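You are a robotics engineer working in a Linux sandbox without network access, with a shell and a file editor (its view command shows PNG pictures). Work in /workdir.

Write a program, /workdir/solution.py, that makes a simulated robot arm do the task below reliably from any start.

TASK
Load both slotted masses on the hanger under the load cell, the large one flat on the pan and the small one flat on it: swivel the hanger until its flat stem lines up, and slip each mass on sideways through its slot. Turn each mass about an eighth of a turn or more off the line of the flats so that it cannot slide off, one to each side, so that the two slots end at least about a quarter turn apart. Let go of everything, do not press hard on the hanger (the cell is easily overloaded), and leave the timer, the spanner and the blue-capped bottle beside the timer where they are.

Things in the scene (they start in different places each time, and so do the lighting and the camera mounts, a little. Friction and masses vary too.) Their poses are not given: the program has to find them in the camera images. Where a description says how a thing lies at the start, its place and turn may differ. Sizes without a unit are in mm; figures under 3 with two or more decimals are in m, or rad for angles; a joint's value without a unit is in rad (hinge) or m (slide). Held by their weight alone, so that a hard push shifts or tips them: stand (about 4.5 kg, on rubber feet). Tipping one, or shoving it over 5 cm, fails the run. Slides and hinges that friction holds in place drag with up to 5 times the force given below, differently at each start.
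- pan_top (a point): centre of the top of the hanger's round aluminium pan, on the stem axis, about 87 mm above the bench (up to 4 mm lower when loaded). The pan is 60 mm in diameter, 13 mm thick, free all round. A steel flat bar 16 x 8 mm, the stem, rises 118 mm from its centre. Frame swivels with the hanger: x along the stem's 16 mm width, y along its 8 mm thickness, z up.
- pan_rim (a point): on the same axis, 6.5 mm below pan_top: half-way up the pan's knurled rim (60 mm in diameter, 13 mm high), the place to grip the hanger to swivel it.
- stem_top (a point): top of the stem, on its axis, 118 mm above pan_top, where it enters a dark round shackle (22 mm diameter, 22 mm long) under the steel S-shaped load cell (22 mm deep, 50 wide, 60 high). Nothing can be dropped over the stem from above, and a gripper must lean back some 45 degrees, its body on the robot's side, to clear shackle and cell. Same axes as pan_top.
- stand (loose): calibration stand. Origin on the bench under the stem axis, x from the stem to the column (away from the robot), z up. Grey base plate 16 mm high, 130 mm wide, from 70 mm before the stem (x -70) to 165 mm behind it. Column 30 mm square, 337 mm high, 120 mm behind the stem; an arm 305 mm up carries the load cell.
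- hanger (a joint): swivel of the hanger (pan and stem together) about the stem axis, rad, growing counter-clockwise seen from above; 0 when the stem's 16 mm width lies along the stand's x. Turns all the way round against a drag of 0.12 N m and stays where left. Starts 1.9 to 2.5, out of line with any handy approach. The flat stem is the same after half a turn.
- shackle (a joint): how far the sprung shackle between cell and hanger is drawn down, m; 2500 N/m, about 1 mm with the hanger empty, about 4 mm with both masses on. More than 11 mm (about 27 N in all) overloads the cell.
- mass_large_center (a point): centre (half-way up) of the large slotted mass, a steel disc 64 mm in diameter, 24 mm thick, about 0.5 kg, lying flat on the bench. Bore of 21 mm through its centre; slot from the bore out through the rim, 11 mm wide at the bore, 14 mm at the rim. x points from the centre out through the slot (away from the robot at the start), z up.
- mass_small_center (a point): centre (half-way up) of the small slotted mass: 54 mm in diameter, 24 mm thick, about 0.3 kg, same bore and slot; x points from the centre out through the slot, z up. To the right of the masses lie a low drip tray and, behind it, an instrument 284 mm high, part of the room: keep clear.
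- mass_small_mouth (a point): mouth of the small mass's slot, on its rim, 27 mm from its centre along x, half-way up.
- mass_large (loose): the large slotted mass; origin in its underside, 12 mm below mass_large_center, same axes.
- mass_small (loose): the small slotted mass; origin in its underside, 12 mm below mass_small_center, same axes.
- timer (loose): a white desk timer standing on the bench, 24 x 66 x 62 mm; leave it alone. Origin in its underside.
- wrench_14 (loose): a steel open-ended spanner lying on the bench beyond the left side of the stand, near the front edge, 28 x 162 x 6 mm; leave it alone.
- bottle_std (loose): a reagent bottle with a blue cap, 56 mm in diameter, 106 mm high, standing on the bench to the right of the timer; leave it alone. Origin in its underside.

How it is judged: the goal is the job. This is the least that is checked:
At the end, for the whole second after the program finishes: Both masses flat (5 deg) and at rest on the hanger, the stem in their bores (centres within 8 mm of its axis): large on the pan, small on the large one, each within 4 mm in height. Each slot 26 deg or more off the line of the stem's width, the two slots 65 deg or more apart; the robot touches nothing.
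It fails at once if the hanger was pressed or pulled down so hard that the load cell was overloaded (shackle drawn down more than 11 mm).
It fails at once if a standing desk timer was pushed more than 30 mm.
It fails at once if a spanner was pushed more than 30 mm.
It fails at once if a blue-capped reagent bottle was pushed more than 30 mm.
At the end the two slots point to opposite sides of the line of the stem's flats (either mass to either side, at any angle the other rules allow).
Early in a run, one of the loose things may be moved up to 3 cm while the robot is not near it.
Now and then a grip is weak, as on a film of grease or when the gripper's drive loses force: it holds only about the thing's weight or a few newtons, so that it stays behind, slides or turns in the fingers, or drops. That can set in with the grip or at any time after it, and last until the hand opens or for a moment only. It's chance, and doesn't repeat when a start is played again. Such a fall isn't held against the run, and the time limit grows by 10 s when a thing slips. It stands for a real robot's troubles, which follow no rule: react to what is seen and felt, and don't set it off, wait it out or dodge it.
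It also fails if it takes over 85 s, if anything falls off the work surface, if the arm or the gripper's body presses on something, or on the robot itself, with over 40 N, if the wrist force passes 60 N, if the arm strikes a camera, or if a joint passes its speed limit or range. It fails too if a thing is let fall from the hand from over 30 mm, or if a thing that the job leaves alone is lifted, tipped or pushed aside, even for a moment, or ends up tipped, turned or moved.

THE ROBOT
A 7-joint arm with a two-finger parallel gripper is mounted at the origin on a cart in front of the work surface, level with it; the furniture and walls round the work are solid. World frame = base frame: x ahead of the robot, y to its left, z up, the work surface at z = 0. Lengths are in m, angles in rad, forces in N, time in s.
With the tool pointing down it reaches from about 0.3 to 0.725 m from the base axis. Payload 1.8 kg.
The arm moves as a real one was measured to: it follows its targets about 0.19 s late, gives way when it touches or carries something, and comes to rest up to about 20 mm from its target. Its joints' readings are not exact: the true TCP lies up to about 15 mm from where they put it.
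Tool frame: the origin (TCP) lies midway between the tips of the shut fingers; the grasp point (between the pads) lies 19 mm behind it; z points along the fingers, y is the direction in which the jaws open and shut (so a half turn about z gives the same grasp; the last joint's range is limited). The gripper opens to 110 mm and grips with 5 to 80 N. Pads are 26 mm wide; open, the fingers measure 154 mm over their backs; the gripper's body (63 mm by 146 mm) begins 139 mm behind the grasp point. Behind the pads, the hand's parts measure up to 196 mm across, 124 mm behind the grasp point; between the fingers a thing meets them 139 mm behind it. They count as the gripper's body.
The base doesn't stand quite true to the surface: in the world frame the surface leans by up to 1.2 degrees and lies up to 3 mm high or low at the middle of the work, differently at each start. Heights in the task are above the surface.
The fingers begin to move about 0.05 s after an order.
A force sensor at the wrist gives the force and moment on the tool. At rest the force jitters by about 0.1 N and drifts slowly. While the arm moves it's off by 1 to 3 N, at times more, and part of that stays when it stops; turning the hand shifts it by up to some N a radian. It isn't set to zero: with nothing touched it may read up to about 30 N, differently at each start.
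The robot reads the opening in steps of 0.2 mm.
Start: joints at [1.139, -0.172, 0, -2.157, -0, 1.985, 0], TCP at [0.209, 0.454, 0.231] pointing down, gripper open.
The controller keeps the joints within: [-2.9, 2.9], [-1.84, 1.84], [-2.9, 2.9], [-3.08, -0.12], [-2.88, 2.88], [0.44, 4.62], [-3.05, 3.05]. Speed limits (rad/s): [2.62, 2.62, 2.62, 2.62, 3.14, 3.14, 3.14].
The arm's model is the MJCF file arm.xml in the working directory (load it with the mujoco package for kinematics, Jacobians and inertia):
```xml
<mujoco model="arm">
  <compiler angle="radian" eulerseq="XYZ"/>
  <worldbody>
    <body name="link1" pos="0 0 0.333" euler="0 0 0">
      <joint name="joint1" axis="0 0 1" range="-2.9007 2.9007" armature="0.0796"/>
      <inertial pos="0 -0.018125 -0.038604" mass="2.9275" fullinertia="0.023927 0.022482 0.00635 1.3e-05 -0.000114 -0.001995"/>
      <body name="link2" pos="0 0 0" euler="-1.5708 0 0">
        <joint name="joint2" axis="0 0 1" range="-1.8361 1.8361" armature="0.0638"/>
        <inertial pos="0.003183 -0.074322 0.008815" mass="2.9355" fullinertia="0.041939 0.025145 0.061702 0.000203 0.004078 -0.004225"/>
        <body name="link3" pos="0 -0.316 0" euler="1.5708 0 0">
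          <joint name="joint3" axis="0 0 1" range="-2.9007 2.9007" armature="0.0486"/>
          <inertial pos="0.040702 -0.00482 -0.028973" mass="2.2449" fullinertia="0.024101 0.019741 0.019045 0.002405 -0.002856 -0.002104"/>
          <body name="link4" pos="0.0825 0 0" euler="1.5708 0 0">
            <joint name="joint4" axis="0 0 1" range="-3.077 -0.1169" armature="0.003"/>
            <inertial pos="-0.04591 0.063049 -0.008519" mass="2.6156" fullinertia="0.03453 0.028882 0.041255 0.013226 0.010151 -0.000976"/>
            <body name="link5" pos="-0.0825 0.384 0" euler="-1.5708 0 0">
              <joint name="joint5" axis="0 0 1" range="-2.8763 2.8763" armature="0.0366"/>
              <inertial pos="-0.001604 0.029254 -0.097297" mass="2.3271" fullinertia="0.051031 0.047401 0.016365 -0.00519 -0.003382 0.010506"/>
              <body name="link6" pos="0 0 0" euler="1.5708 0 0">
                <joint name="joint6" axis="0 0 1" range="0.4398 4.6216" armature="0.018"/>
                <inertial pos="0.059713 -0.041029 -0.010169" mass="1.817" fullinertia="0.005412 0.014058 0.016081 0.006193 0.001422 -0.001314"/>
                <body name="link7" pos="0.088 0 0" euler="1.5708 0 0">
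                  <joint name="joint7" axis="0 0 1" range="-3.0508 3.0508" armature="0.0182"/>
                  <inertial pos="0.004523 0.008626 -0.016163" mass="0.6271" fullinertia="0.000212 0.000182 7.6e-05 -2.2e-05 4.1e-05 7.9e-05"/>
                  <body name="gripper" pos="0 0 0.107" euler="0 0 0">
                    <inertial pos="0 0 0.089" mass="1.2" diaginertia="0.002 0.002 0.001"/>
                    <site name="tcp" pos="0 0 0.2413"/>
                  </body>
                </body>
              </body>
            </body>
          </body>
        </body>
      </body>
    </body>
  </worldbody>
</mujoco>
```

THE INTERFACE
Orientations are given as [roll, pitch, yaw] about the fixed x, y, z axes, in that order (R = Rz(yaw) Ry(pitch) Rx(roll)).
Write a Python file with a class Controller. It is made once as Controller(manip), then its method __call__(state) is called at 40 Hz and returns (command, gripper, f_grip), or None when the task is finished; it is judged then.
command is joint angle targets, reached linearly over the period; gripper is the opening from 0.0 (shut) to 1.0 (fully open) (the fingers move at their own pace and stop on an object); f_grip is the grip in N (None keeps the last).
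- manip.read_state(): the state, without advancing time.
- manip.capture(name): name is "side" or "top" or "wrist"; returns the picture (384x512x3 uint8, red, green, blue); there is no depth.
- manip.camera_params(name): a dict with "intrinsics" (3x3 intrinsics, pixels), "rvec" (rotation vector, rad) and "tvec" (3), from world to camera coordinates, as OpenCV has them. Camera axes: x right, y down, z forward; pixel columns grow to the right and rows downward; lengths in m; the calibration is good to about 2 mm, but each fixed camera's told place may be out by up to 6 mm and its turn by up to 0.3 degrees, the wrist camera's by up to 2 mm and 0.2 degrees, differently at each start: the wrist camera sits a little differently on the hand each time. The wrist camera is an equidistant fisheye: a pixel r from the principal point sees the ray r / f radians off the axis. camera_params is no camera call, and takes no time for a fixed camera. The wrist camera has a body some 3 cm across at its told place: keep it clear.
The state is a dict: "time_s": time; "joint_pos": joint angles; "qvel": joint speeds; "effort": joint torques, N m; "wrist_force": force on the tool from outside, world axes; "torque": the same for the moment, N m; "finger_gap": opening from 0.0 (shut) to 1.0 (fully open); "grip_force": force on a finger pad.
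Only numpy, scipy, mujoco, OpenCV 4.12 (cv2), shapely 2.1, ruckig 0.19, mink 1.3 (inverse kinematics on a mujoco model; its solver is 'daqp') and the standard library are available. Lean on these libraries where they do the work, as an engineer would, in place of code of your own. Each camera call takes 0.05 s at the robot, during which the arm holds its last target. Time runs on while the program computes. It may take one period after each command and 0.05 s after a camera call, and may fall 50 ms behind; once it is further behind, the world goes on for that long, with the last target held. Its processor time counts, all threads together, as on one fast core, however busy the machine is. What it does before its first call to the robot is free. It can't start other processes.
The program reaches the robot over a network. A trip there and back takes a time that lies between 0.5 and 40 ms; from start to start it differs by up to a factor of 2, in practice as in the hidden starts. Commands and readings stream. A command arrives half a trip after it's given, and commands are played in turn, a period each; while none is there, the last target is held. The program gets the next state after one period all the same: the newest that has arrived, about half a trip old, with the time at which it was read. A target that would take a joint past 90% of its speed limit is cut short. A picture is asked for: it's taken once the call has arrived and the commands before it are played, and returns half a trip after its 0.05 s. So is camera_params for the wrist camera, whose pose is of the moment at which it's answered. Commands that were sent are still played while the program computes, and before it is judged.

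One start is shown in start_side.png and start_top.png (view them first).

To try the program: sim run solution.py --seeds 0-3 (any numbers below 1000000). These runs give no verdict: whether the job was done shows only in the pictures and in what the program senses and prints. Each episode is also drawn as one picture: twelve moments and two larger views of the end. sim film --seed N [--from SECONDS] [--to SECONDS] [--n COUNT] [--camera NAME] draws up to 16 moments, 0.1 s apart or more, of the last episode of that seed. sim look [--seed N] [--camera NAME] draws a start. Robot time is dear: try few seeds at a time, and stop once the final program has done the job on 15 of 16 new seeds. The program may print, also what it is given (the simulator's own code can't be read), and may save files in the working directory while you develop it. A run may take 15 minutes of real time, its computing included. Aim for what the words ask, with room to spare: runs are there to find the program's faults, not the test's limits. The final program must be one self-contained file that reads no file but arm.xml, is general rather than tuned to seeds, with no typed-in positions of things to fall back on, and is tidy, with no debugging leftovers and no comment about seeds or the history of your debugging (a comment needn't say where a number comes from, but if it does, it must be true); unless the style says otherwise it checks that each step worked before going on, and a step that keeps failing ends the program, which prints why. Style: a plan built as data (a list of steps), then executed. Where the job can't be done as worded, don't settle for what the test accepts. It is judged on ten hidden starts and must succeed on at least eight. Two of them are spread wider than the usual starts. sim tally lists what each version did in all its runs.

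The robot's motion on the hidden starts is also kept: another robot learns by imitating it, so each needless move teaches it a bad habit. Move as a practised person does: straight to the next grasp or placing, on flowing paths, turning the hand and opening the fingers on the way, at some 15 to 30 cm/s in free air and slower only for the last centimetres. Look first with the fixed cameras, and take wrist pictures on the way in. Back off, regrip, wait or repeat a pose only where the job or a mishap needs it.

View /workdir/start_side.png

View /workdir/start_top.png

```bash
cd /workdir; ls -la; sim --help; sim run --help; sim look --help; sim film --help; nproc; python -V; pip list 2>/dev/null
```

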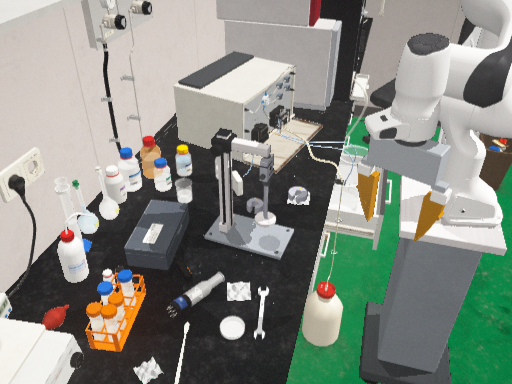

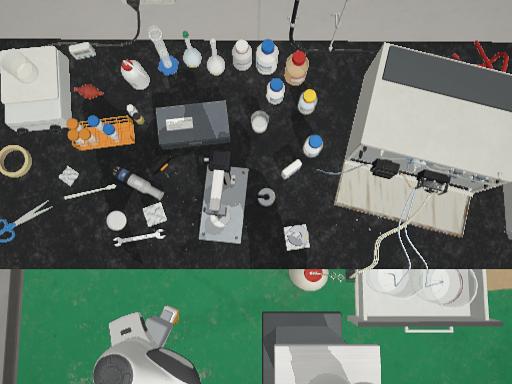

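```text
total 620
drwxr-xr-x  3 agent agent   4096 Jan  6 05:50 .
drwxr-xr-x 23 root  root    4096 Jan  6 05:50 ..
-rw-r--r--  1 agent agent   2521 Jan  1  1970 arm.xml
drwxr-xr-x  2 agent agent   4096 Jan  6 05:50 pics
-rw-r--r--  1 agent agent 324389 Jan  1  1970 start_side.png
-rw-r--r--  1 agent agent 287934 Jan  1  1970 start_top.png
usage: sim [-h] {run,look,film,tally} ...

positional arguments:
  {run,look,film,tally}

options:
  -h, --help            show this help message and exit
usage: sim run [-h] [--seeds SEEDS] [--film] program

positional arguments:
  program

options:
  -h, --help     show this help message and exit
  --seeds SEEDS
  --film
usage: sim look [-h] [--seed SEED] [--camera CAMERA]

options:
  -h, --help       show this help message and exit
  --seed SEED
  --camera CAMERA
usage: sim film [-h] [--seed SEED] [--from START] [--to STOP] [--n N]
                [--camera CAMERA]

options:
  -h, --help       show this help message and exit
  --seed SEED
  --from START
  --to STOP
  --n N
  --camera CAMERA
4
Python 3.13.15
```

```bash
cd /workdir; for s in 0 1 2 3; do sim look --seed $s; done; sim look --seed 0 --camera wrist; ls -la pics; sim tally
```

```bash
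cd /workdir; python -c "
import cv2
a=cv2.imread('start_top.png');b=cv2.imread('start_side.png')
a=cv2.resize(a[130:270,180:360],None,fx=5,fy=5,interpolation=cv2.INTER_CUBIC)
b=cv2.resize(b[120:260,180:360],None,fx=5,fy=5,interpolation=cv2.INTER_CUBIC)
cv2.imwrite('/tmp/z.png',cv2.hconcat([a,b]))"
```

View /tmp/z.png

```text
picture: /workdir/pics/look_1.png
picture: /workdir/pics/look_2.png
picture: /workdir/pics/look_3.png
picture: /workdir/pics/look_4.png
picture: /workdir/pics/look_5.png
total 1600
drwxr-xr-x 2 agent agent   4096 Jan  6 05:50 .
drwxr-xr-x 3 agent agent   4096 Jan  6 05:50 ..
-rw-r--r-- 1 agent agent 331983 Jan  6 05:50 look_1.png
-rw-r--r-- 1 agent agent 329525 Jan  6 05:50 look_2.png
-rw-r--r-- 1 agent agent 335739 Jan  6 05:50 look_3.png
-rw-r--r-- 1 agent agent 333082 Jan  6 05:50 look_4.png
-rw-r--r-- 1 agent agent 290044 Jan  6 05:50 look_5.png
no runs yet
```

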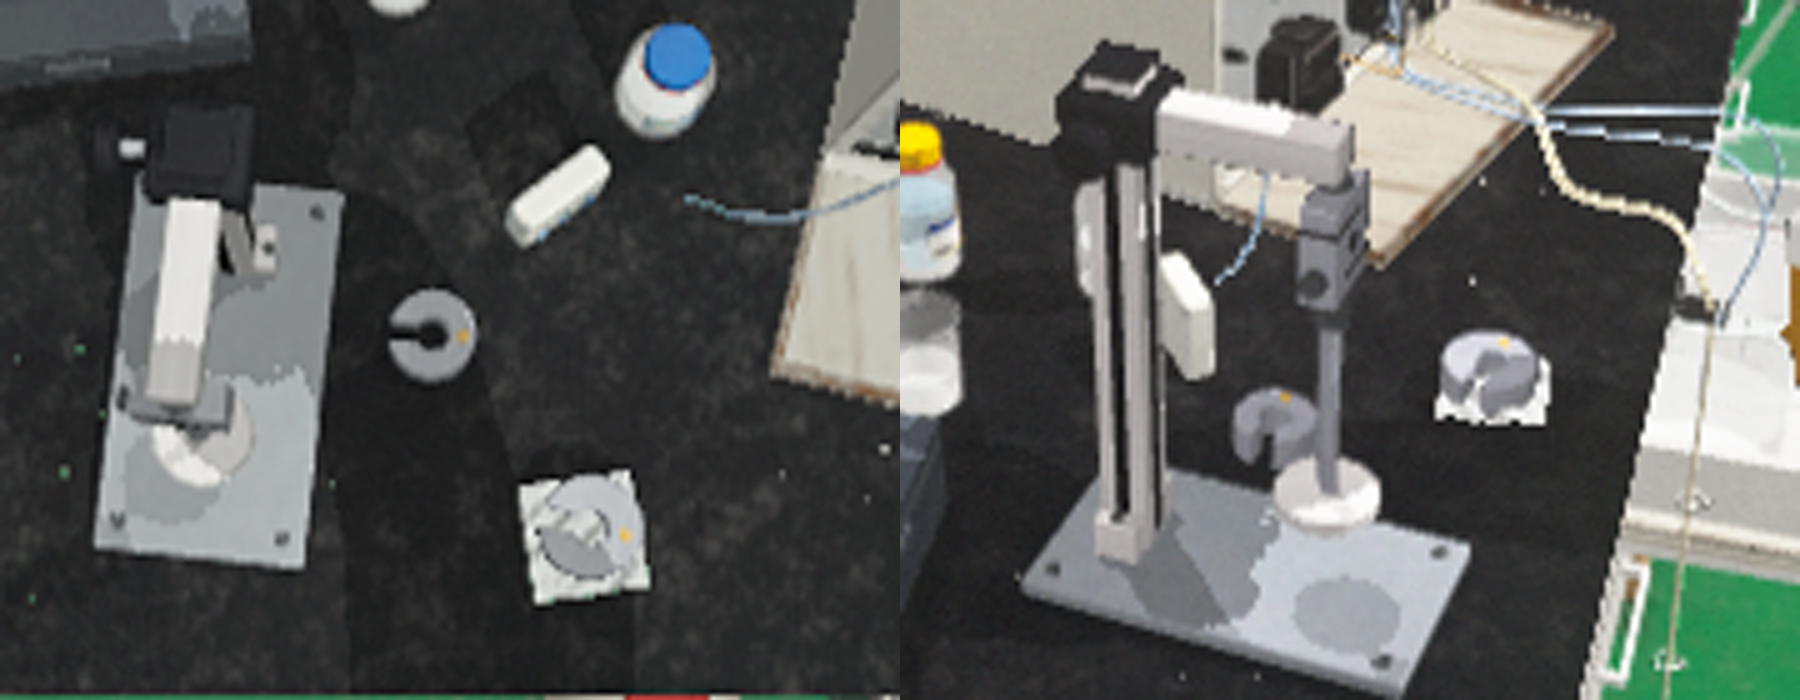

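```bash
cd /workdir; python -c "
import cv2
ims=[cv2.imread(f'pics/look_{i}.png') for i in range(1,6)]
print([i.shape for i in ims])
cv2.imwrite('/tmp/z.png',cv2.vconcat([cv2.hconcat(ims[:2]),cv2.hconcat(ims[2:4])]))"
```

View /tmp/z.png

View /workdir/pics/look_5.png

```text
[(384, 512, 3), (384, 512, 3), (384, 512, 3), (384, 512, 3), (384, 512, 3)]
```

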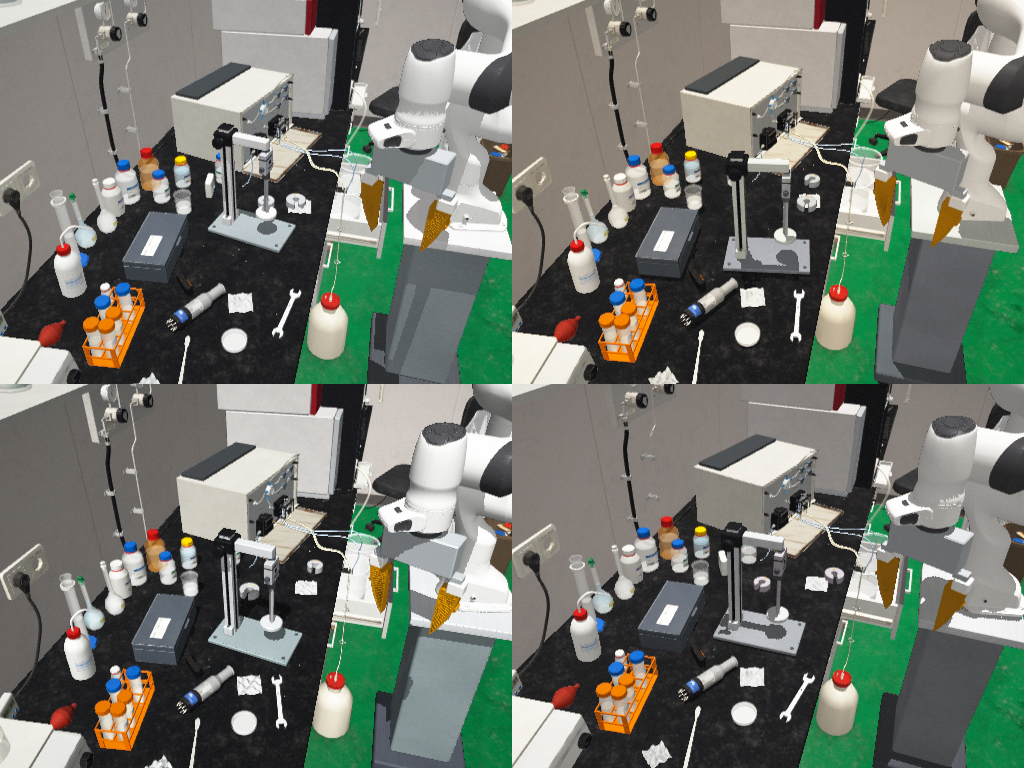

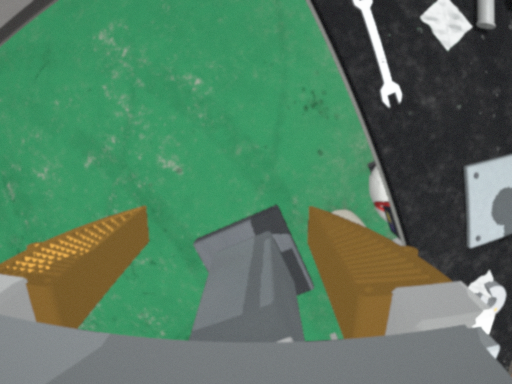

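```bash
mkdir -p /workdir/data /workdir/dev; cd /workdir; cat > dev/grab.py <<'E'
import pickle, time, os, numpy as np
class Controller:
    def __init__(s, m):
        s.m=m
    def __call__(s, st):
        d={'st':st}
        for n in ('top','side','wrist'):
            d[n]=(s.m.capture(n), s.m.camera_params(n))
        d['st2']=s.m.read_state()
        k=len([f for f in os.listdir('data') if f.startswith('g')])
        pickle.dump(d,open(f'data/g{time.time():.3f}.pkl','wb'))
        print(st, d['st2']['time_s']); print([d[n][1] for n in ('top','side','wrist')])
        return None
E
time sim run dev/grab.py --seeds 0-1; ls data pics
```

```text
seed 0: ran (1.53 s)
  peaks (forces smoothed over 0.04 s; joint_speed as a share of its limit): {'wrist_N': 0.04, 'joint_speed': 0.0}
  printed:
    {'time_s': 0.0, 'joint_pos': array([ 1.13899727e+00, -1.71535896e-01,  5.54469612e-06, -2.15928246e+00,
            1.18932640e-07,  1.98528438e+00,  5.47468362e-06]), 'qvel': array([-0.00332451, -0.00117287, -0.00233979, -0.0004915 ,  0.00146381,
            0.00522848,  0.00060631]), 'effort': array([ -0.14062931, -27.55653407,  -0.33924832,  25.36156148,
             0.73299648,   2.66946798,   0.05720099]), 'wrist_force': array([  5.57957687,  10.85694565, -18.19386747]), 'torque': array([ 0.26455675, -0.33724285, -0.12134513]), 'grip_force': 0.0, 'finger_gap': 0.9993212669683258} 0.225
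    [{'intrinsics': array([[465.57708965,   0.        , 257.4346171 ],
           [  0.        , 465.57708965, 194.81610582],
           [  0.        ,   0.        ,   1.        ]]), 'rvec': array([ 2.14700165, -2.14270919,  0.13992223]), 'tvec': array([0.23782847, 0.63006927, 1.36802581])}, {'intrinsics': array([[455.7860505 ,   0.        , 252.54418465],
           [  0.        , 455.7860505 , 183.2488047 ],
           [  0.        ,   0.        ,   1.        ]]), 'rvec': array([ 0.34181976, -2.63697121,  1.39991355]), 'tvec': array([0.63219556, 0.08406321, 1.44326559])}, {'intrinsics': array([[344.30417268,   0.        , 258.65565192],
           [  0.        , 344.30417268, 190.85437913],
           [  0.        ,   0.        ,   1.        ]]), 'rvec': array([-2.86666917,  0.62723181,  0.06622464]), 'tvec': array([-0.02329656,  0.46090773,  0.56033163])}]
seed 1: ran (1.54 s)
  peaks (forces smoothed over 0.04 s; joint_speed as a share of its limit): {'wrist_N': 0.07, 'joint_speed': 0.0}
  printed:
    {'time_s': 0.0, 'joint_pos': array([ 1.13900095e+00, -1.71474133e-01,  8.03974515e-07, -2.15923737e+00,
            1.04217912e-06,  1.98529959e+00, -1.70984259e-06]), 'qvel': array([-2.73098114e-03,  7.52417712e-05,  3.62112910e-03,  2.65403986e-03,
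            2.00947078e-03,  2.68457829e-03,  1.41384505e-03]), 'effort': array([ -0.4143707 , -27.02912707,  -0.65839603,  25.48183231,
             0.72696172,   2.72675247,   0.05644651]), 'wrist_force': array([  1.65352325, -10.2554167 ,  -4.68897626]), 'torque': array([-0.11315284,  0.03644791, -0.13016913]), 'grip_force': 0.0, 'finger_gap': 0.9993212669683258} 0.2333
    [{'intrinsics': array([[465.57708965,   0.        , 257.4346171 ],
           [  0.        , 465.57708965, 194.81610582],
           [  0.        ,   0.        ,   1.        ]]), 'rvec': array([ 2.15345261, -2.19436143,  0.11480103]), 'tvec': array([0.23308726, 0.59161493, 1.38945584])}, {'intrinsics': array([[455.7860505 ,   0.        , 252.54418465],
           [  0.        , 455.7860505 , 183.2488047 ],
           [  0.        ,   0.        ,   1.        ]]), 'rvec': array([ 0.33981417, -2.66857435,  1.40610093]), 'tvec': array([0.62560452, 0.08290189, 1.47427239])}, {'intrinsics': array([[344.30417268,   0.        , 258.65565192],
           [  0.        , 344.30417268, 190.85437913],
           [  0.        ,   0.        ,   1.        ]]), 'rvec': array([-2.8666654 ,  0.62723108,  0.06622607]), 'tvec': array([-0.02329701,  0.46092409,  0.56033122])}]
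2 run
data:
g1799214658.765.pkl
g1799214658.855.pkl

pics:
look_1.png
look_2.png
look_3.png
look_4.png
look_5.png

real	0m4.361s
user	0m0.041s
sys	0m0.000s
```

```bash
cd /workdir; sed -i '/print(st/d' dev/grab.py; sim run dev/grab.py --seeds 2-23 | grep -c ran; i=0; for f in $(ls data/g*.pkl); do mv $f data/s$i.pkl; i=$((i+1)); done
cat > dev/util.py <<'E'
import pickle, numpy as np, cv2, mujoco
def load(i): return pickle.load(open(f'/workdir/data/s{i}.pkl','rb'))
def Rt(p): return cv2.Rodrigues(np.array(p['rvec']))[0], np.array(p['tvec'])
def ortho(img,p,z,x0=0.3,x1=0.8,y0=-0.45,y1=0.25,res=0.001):
    xs=np.arange(x1,x0,-res); ys=np.arange(y1,y0,-res)
    Y,X=np.meshgrid(ys,xs); P=np.stack([X,Y,np.full_like(X,z)],-1)
    R,t=Rt(p); c=P@R.T+t; K=p['intrinsics']
    u=c[...,0]/c[...,2]*K[0,0]+K[0,2]; v=c[...,1]/c[...,2]*K[1,1]+K[1,2]
    return cv2.remap(img,u.astype('f4'),v.astype('f4'),cv2.INTER_CUBIC)
def save(f,im): cv2.imwrite(f,im[...,::-1])
def grid(ims,n):
    ims=list(ims)
    while len(ims)%n: ims.append(np.zeros_like(ims[0]))
    return np.vstack([np.hstack(ims[i:i+n]) for i in range(0,len(ims),n)])
E
cd dev; python -c "
from util import *
m=mujoco.MjModel.from_xml_path('../arm.xml');D=mujoco.MjData(m)
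np.set_printoptions(precision=4,suppress=True)
for i in range(4):
    d=load(i)
    for n in ('top','side','wrist'):
        R,t=Rt(d[n][1]); print(n,-R.T@t)
    D.qpos[:]=d['st2']['joint_pos'];mujoco.mj_kinematics(m,D)
    Rs=D.site_xmat[0].reshape(3,3);ps=D.site_xpos[0]
    print(Rs.T@(-R.T@t-ps)); print(Rs.T@R.T)
print(Rs,ps)
for k in range(2):
  save(f'/tmp/z{k}.png',grid([ortho(*load(i)['top'],0.024,res=0.0014) for i in range(12*k,12*k+12)],4))
"
```

View /tmp/z0.png

View /tmp/z1.png

```text
22
top [0.4332 0.2259 1.4444]
side [0.2967 1.2723 0.8848]
wrist [0.2583 0.5065 0.4513]
[ 0.0686  0.0226 -0.2216]
[[ 0.001  -0.9783 -0.2072]
 [ 1.      0.0009  0.0004]
 [-0.0002 -0.2072  0.9783]]
top [0.4563 0.2329 1.4396]
side [0.3288 1.2881 0.8969]
wrist [0.2584 0.5066 0.4512]
[ 0.0686  0.0226 -0.2216]
[[ 0.001  -0.9783 -0.2072]
 [ 1.      0.0009  0.0004]
 [-0.0002 -0.2072  0.9783]]
top [0.4136 0.2035 1.4646]
side [0.3159 1.2696 0.9016]
wrist [0.2583 0.5065 0.4513]
[ 0.0686  0.0226 -0.2216]
[[ 0.001  -0.9783 -0.2072]
 [ 1.      0.0009  0.0004]
 [-0.0002 -0.2072  0.9783]]
top [0.405  0.215  1.4548]
side [0.2785 1.2745 0.8827]
wrist [0.2583 0.5065 0.4513]
[ 0.0686  0.0226 -0.2216]
[[ 0.001  -0.9783 -0.2072]
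 [ 1.      0.0009  0.0004]
 [-0.0002 -0.2072  0.9783]]
[[ 0.4185  0.9082 -0.001 ]
 [ 0.9082 -0.4185 -0.0022]
 [-0.0025 -0.     -1.    ]] [0.2088 0.4532 0.2298]
```

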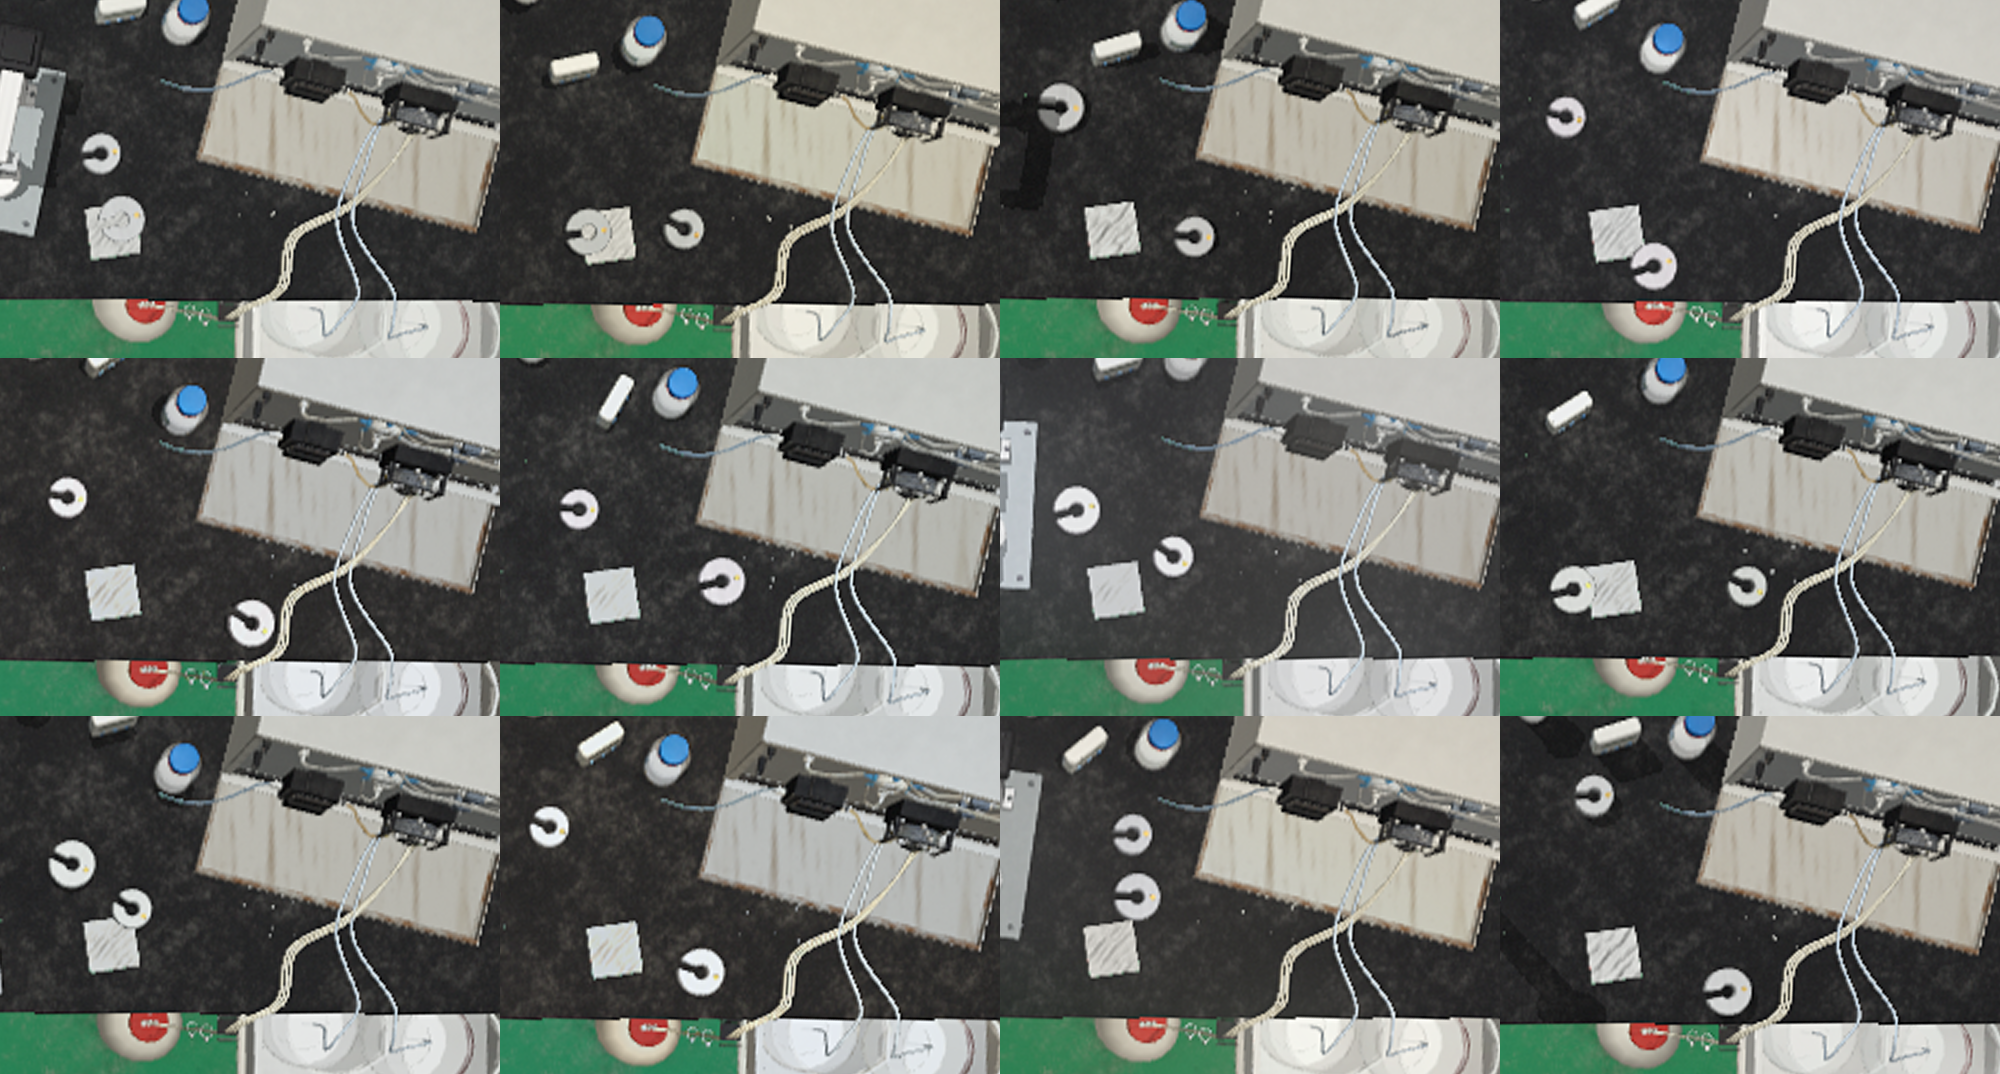

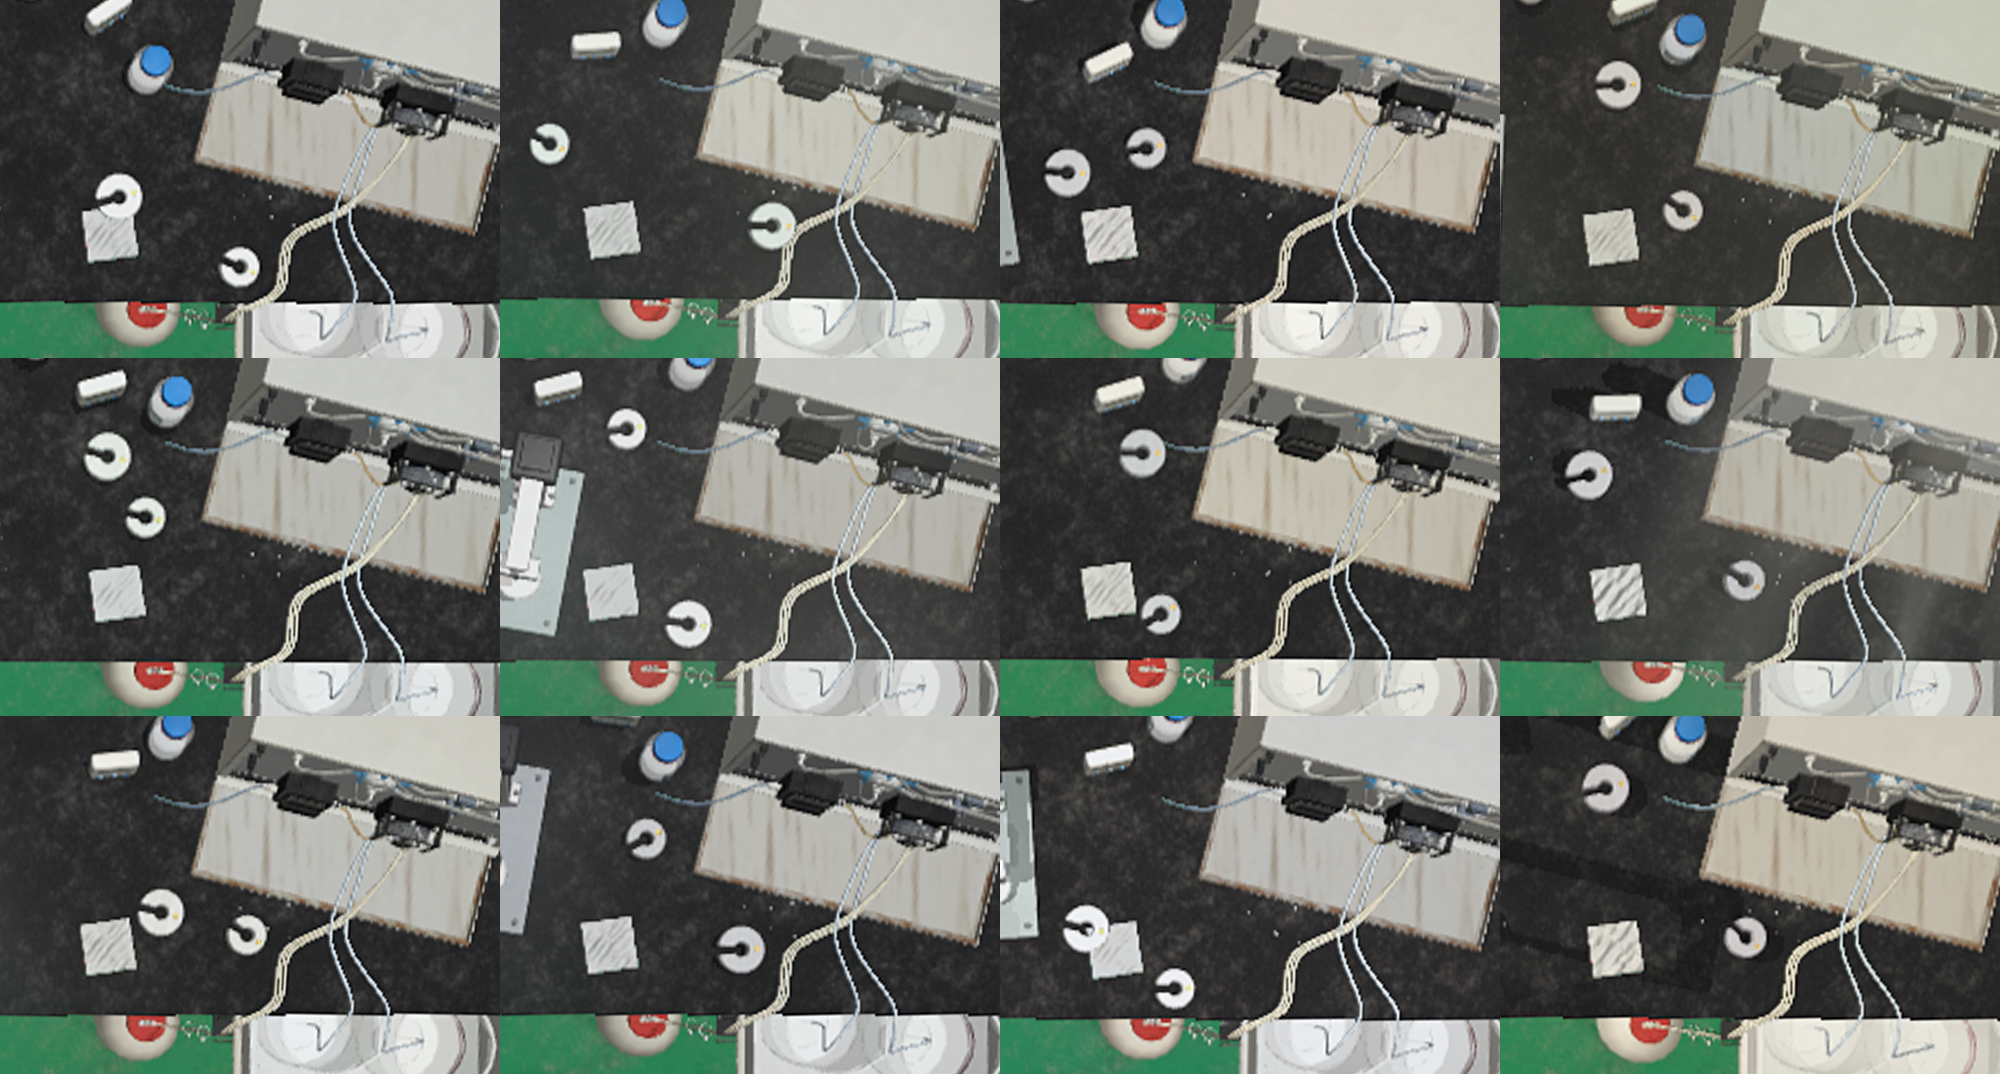

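```bash
cd /workdir/dev; python -c "
from util import *
save(f'/tmp/z0.png',grid([ortho(*load(i)['top'],0.016,x0=0.35,x1=0.8,y0=0.1,y1=0.55,res=0.0014) for i in range(24)],6))
save(f'/tmp/z1.png',grid([cv2.resize(load(i)['side'][0][110:290,170:350],None,fx=2.7,fy=2.7,interpolation=cv2.INTER_CUBIC) for i in range(12)],4))
"
```

View /tmp/z0.png

View /tmp/z1.png

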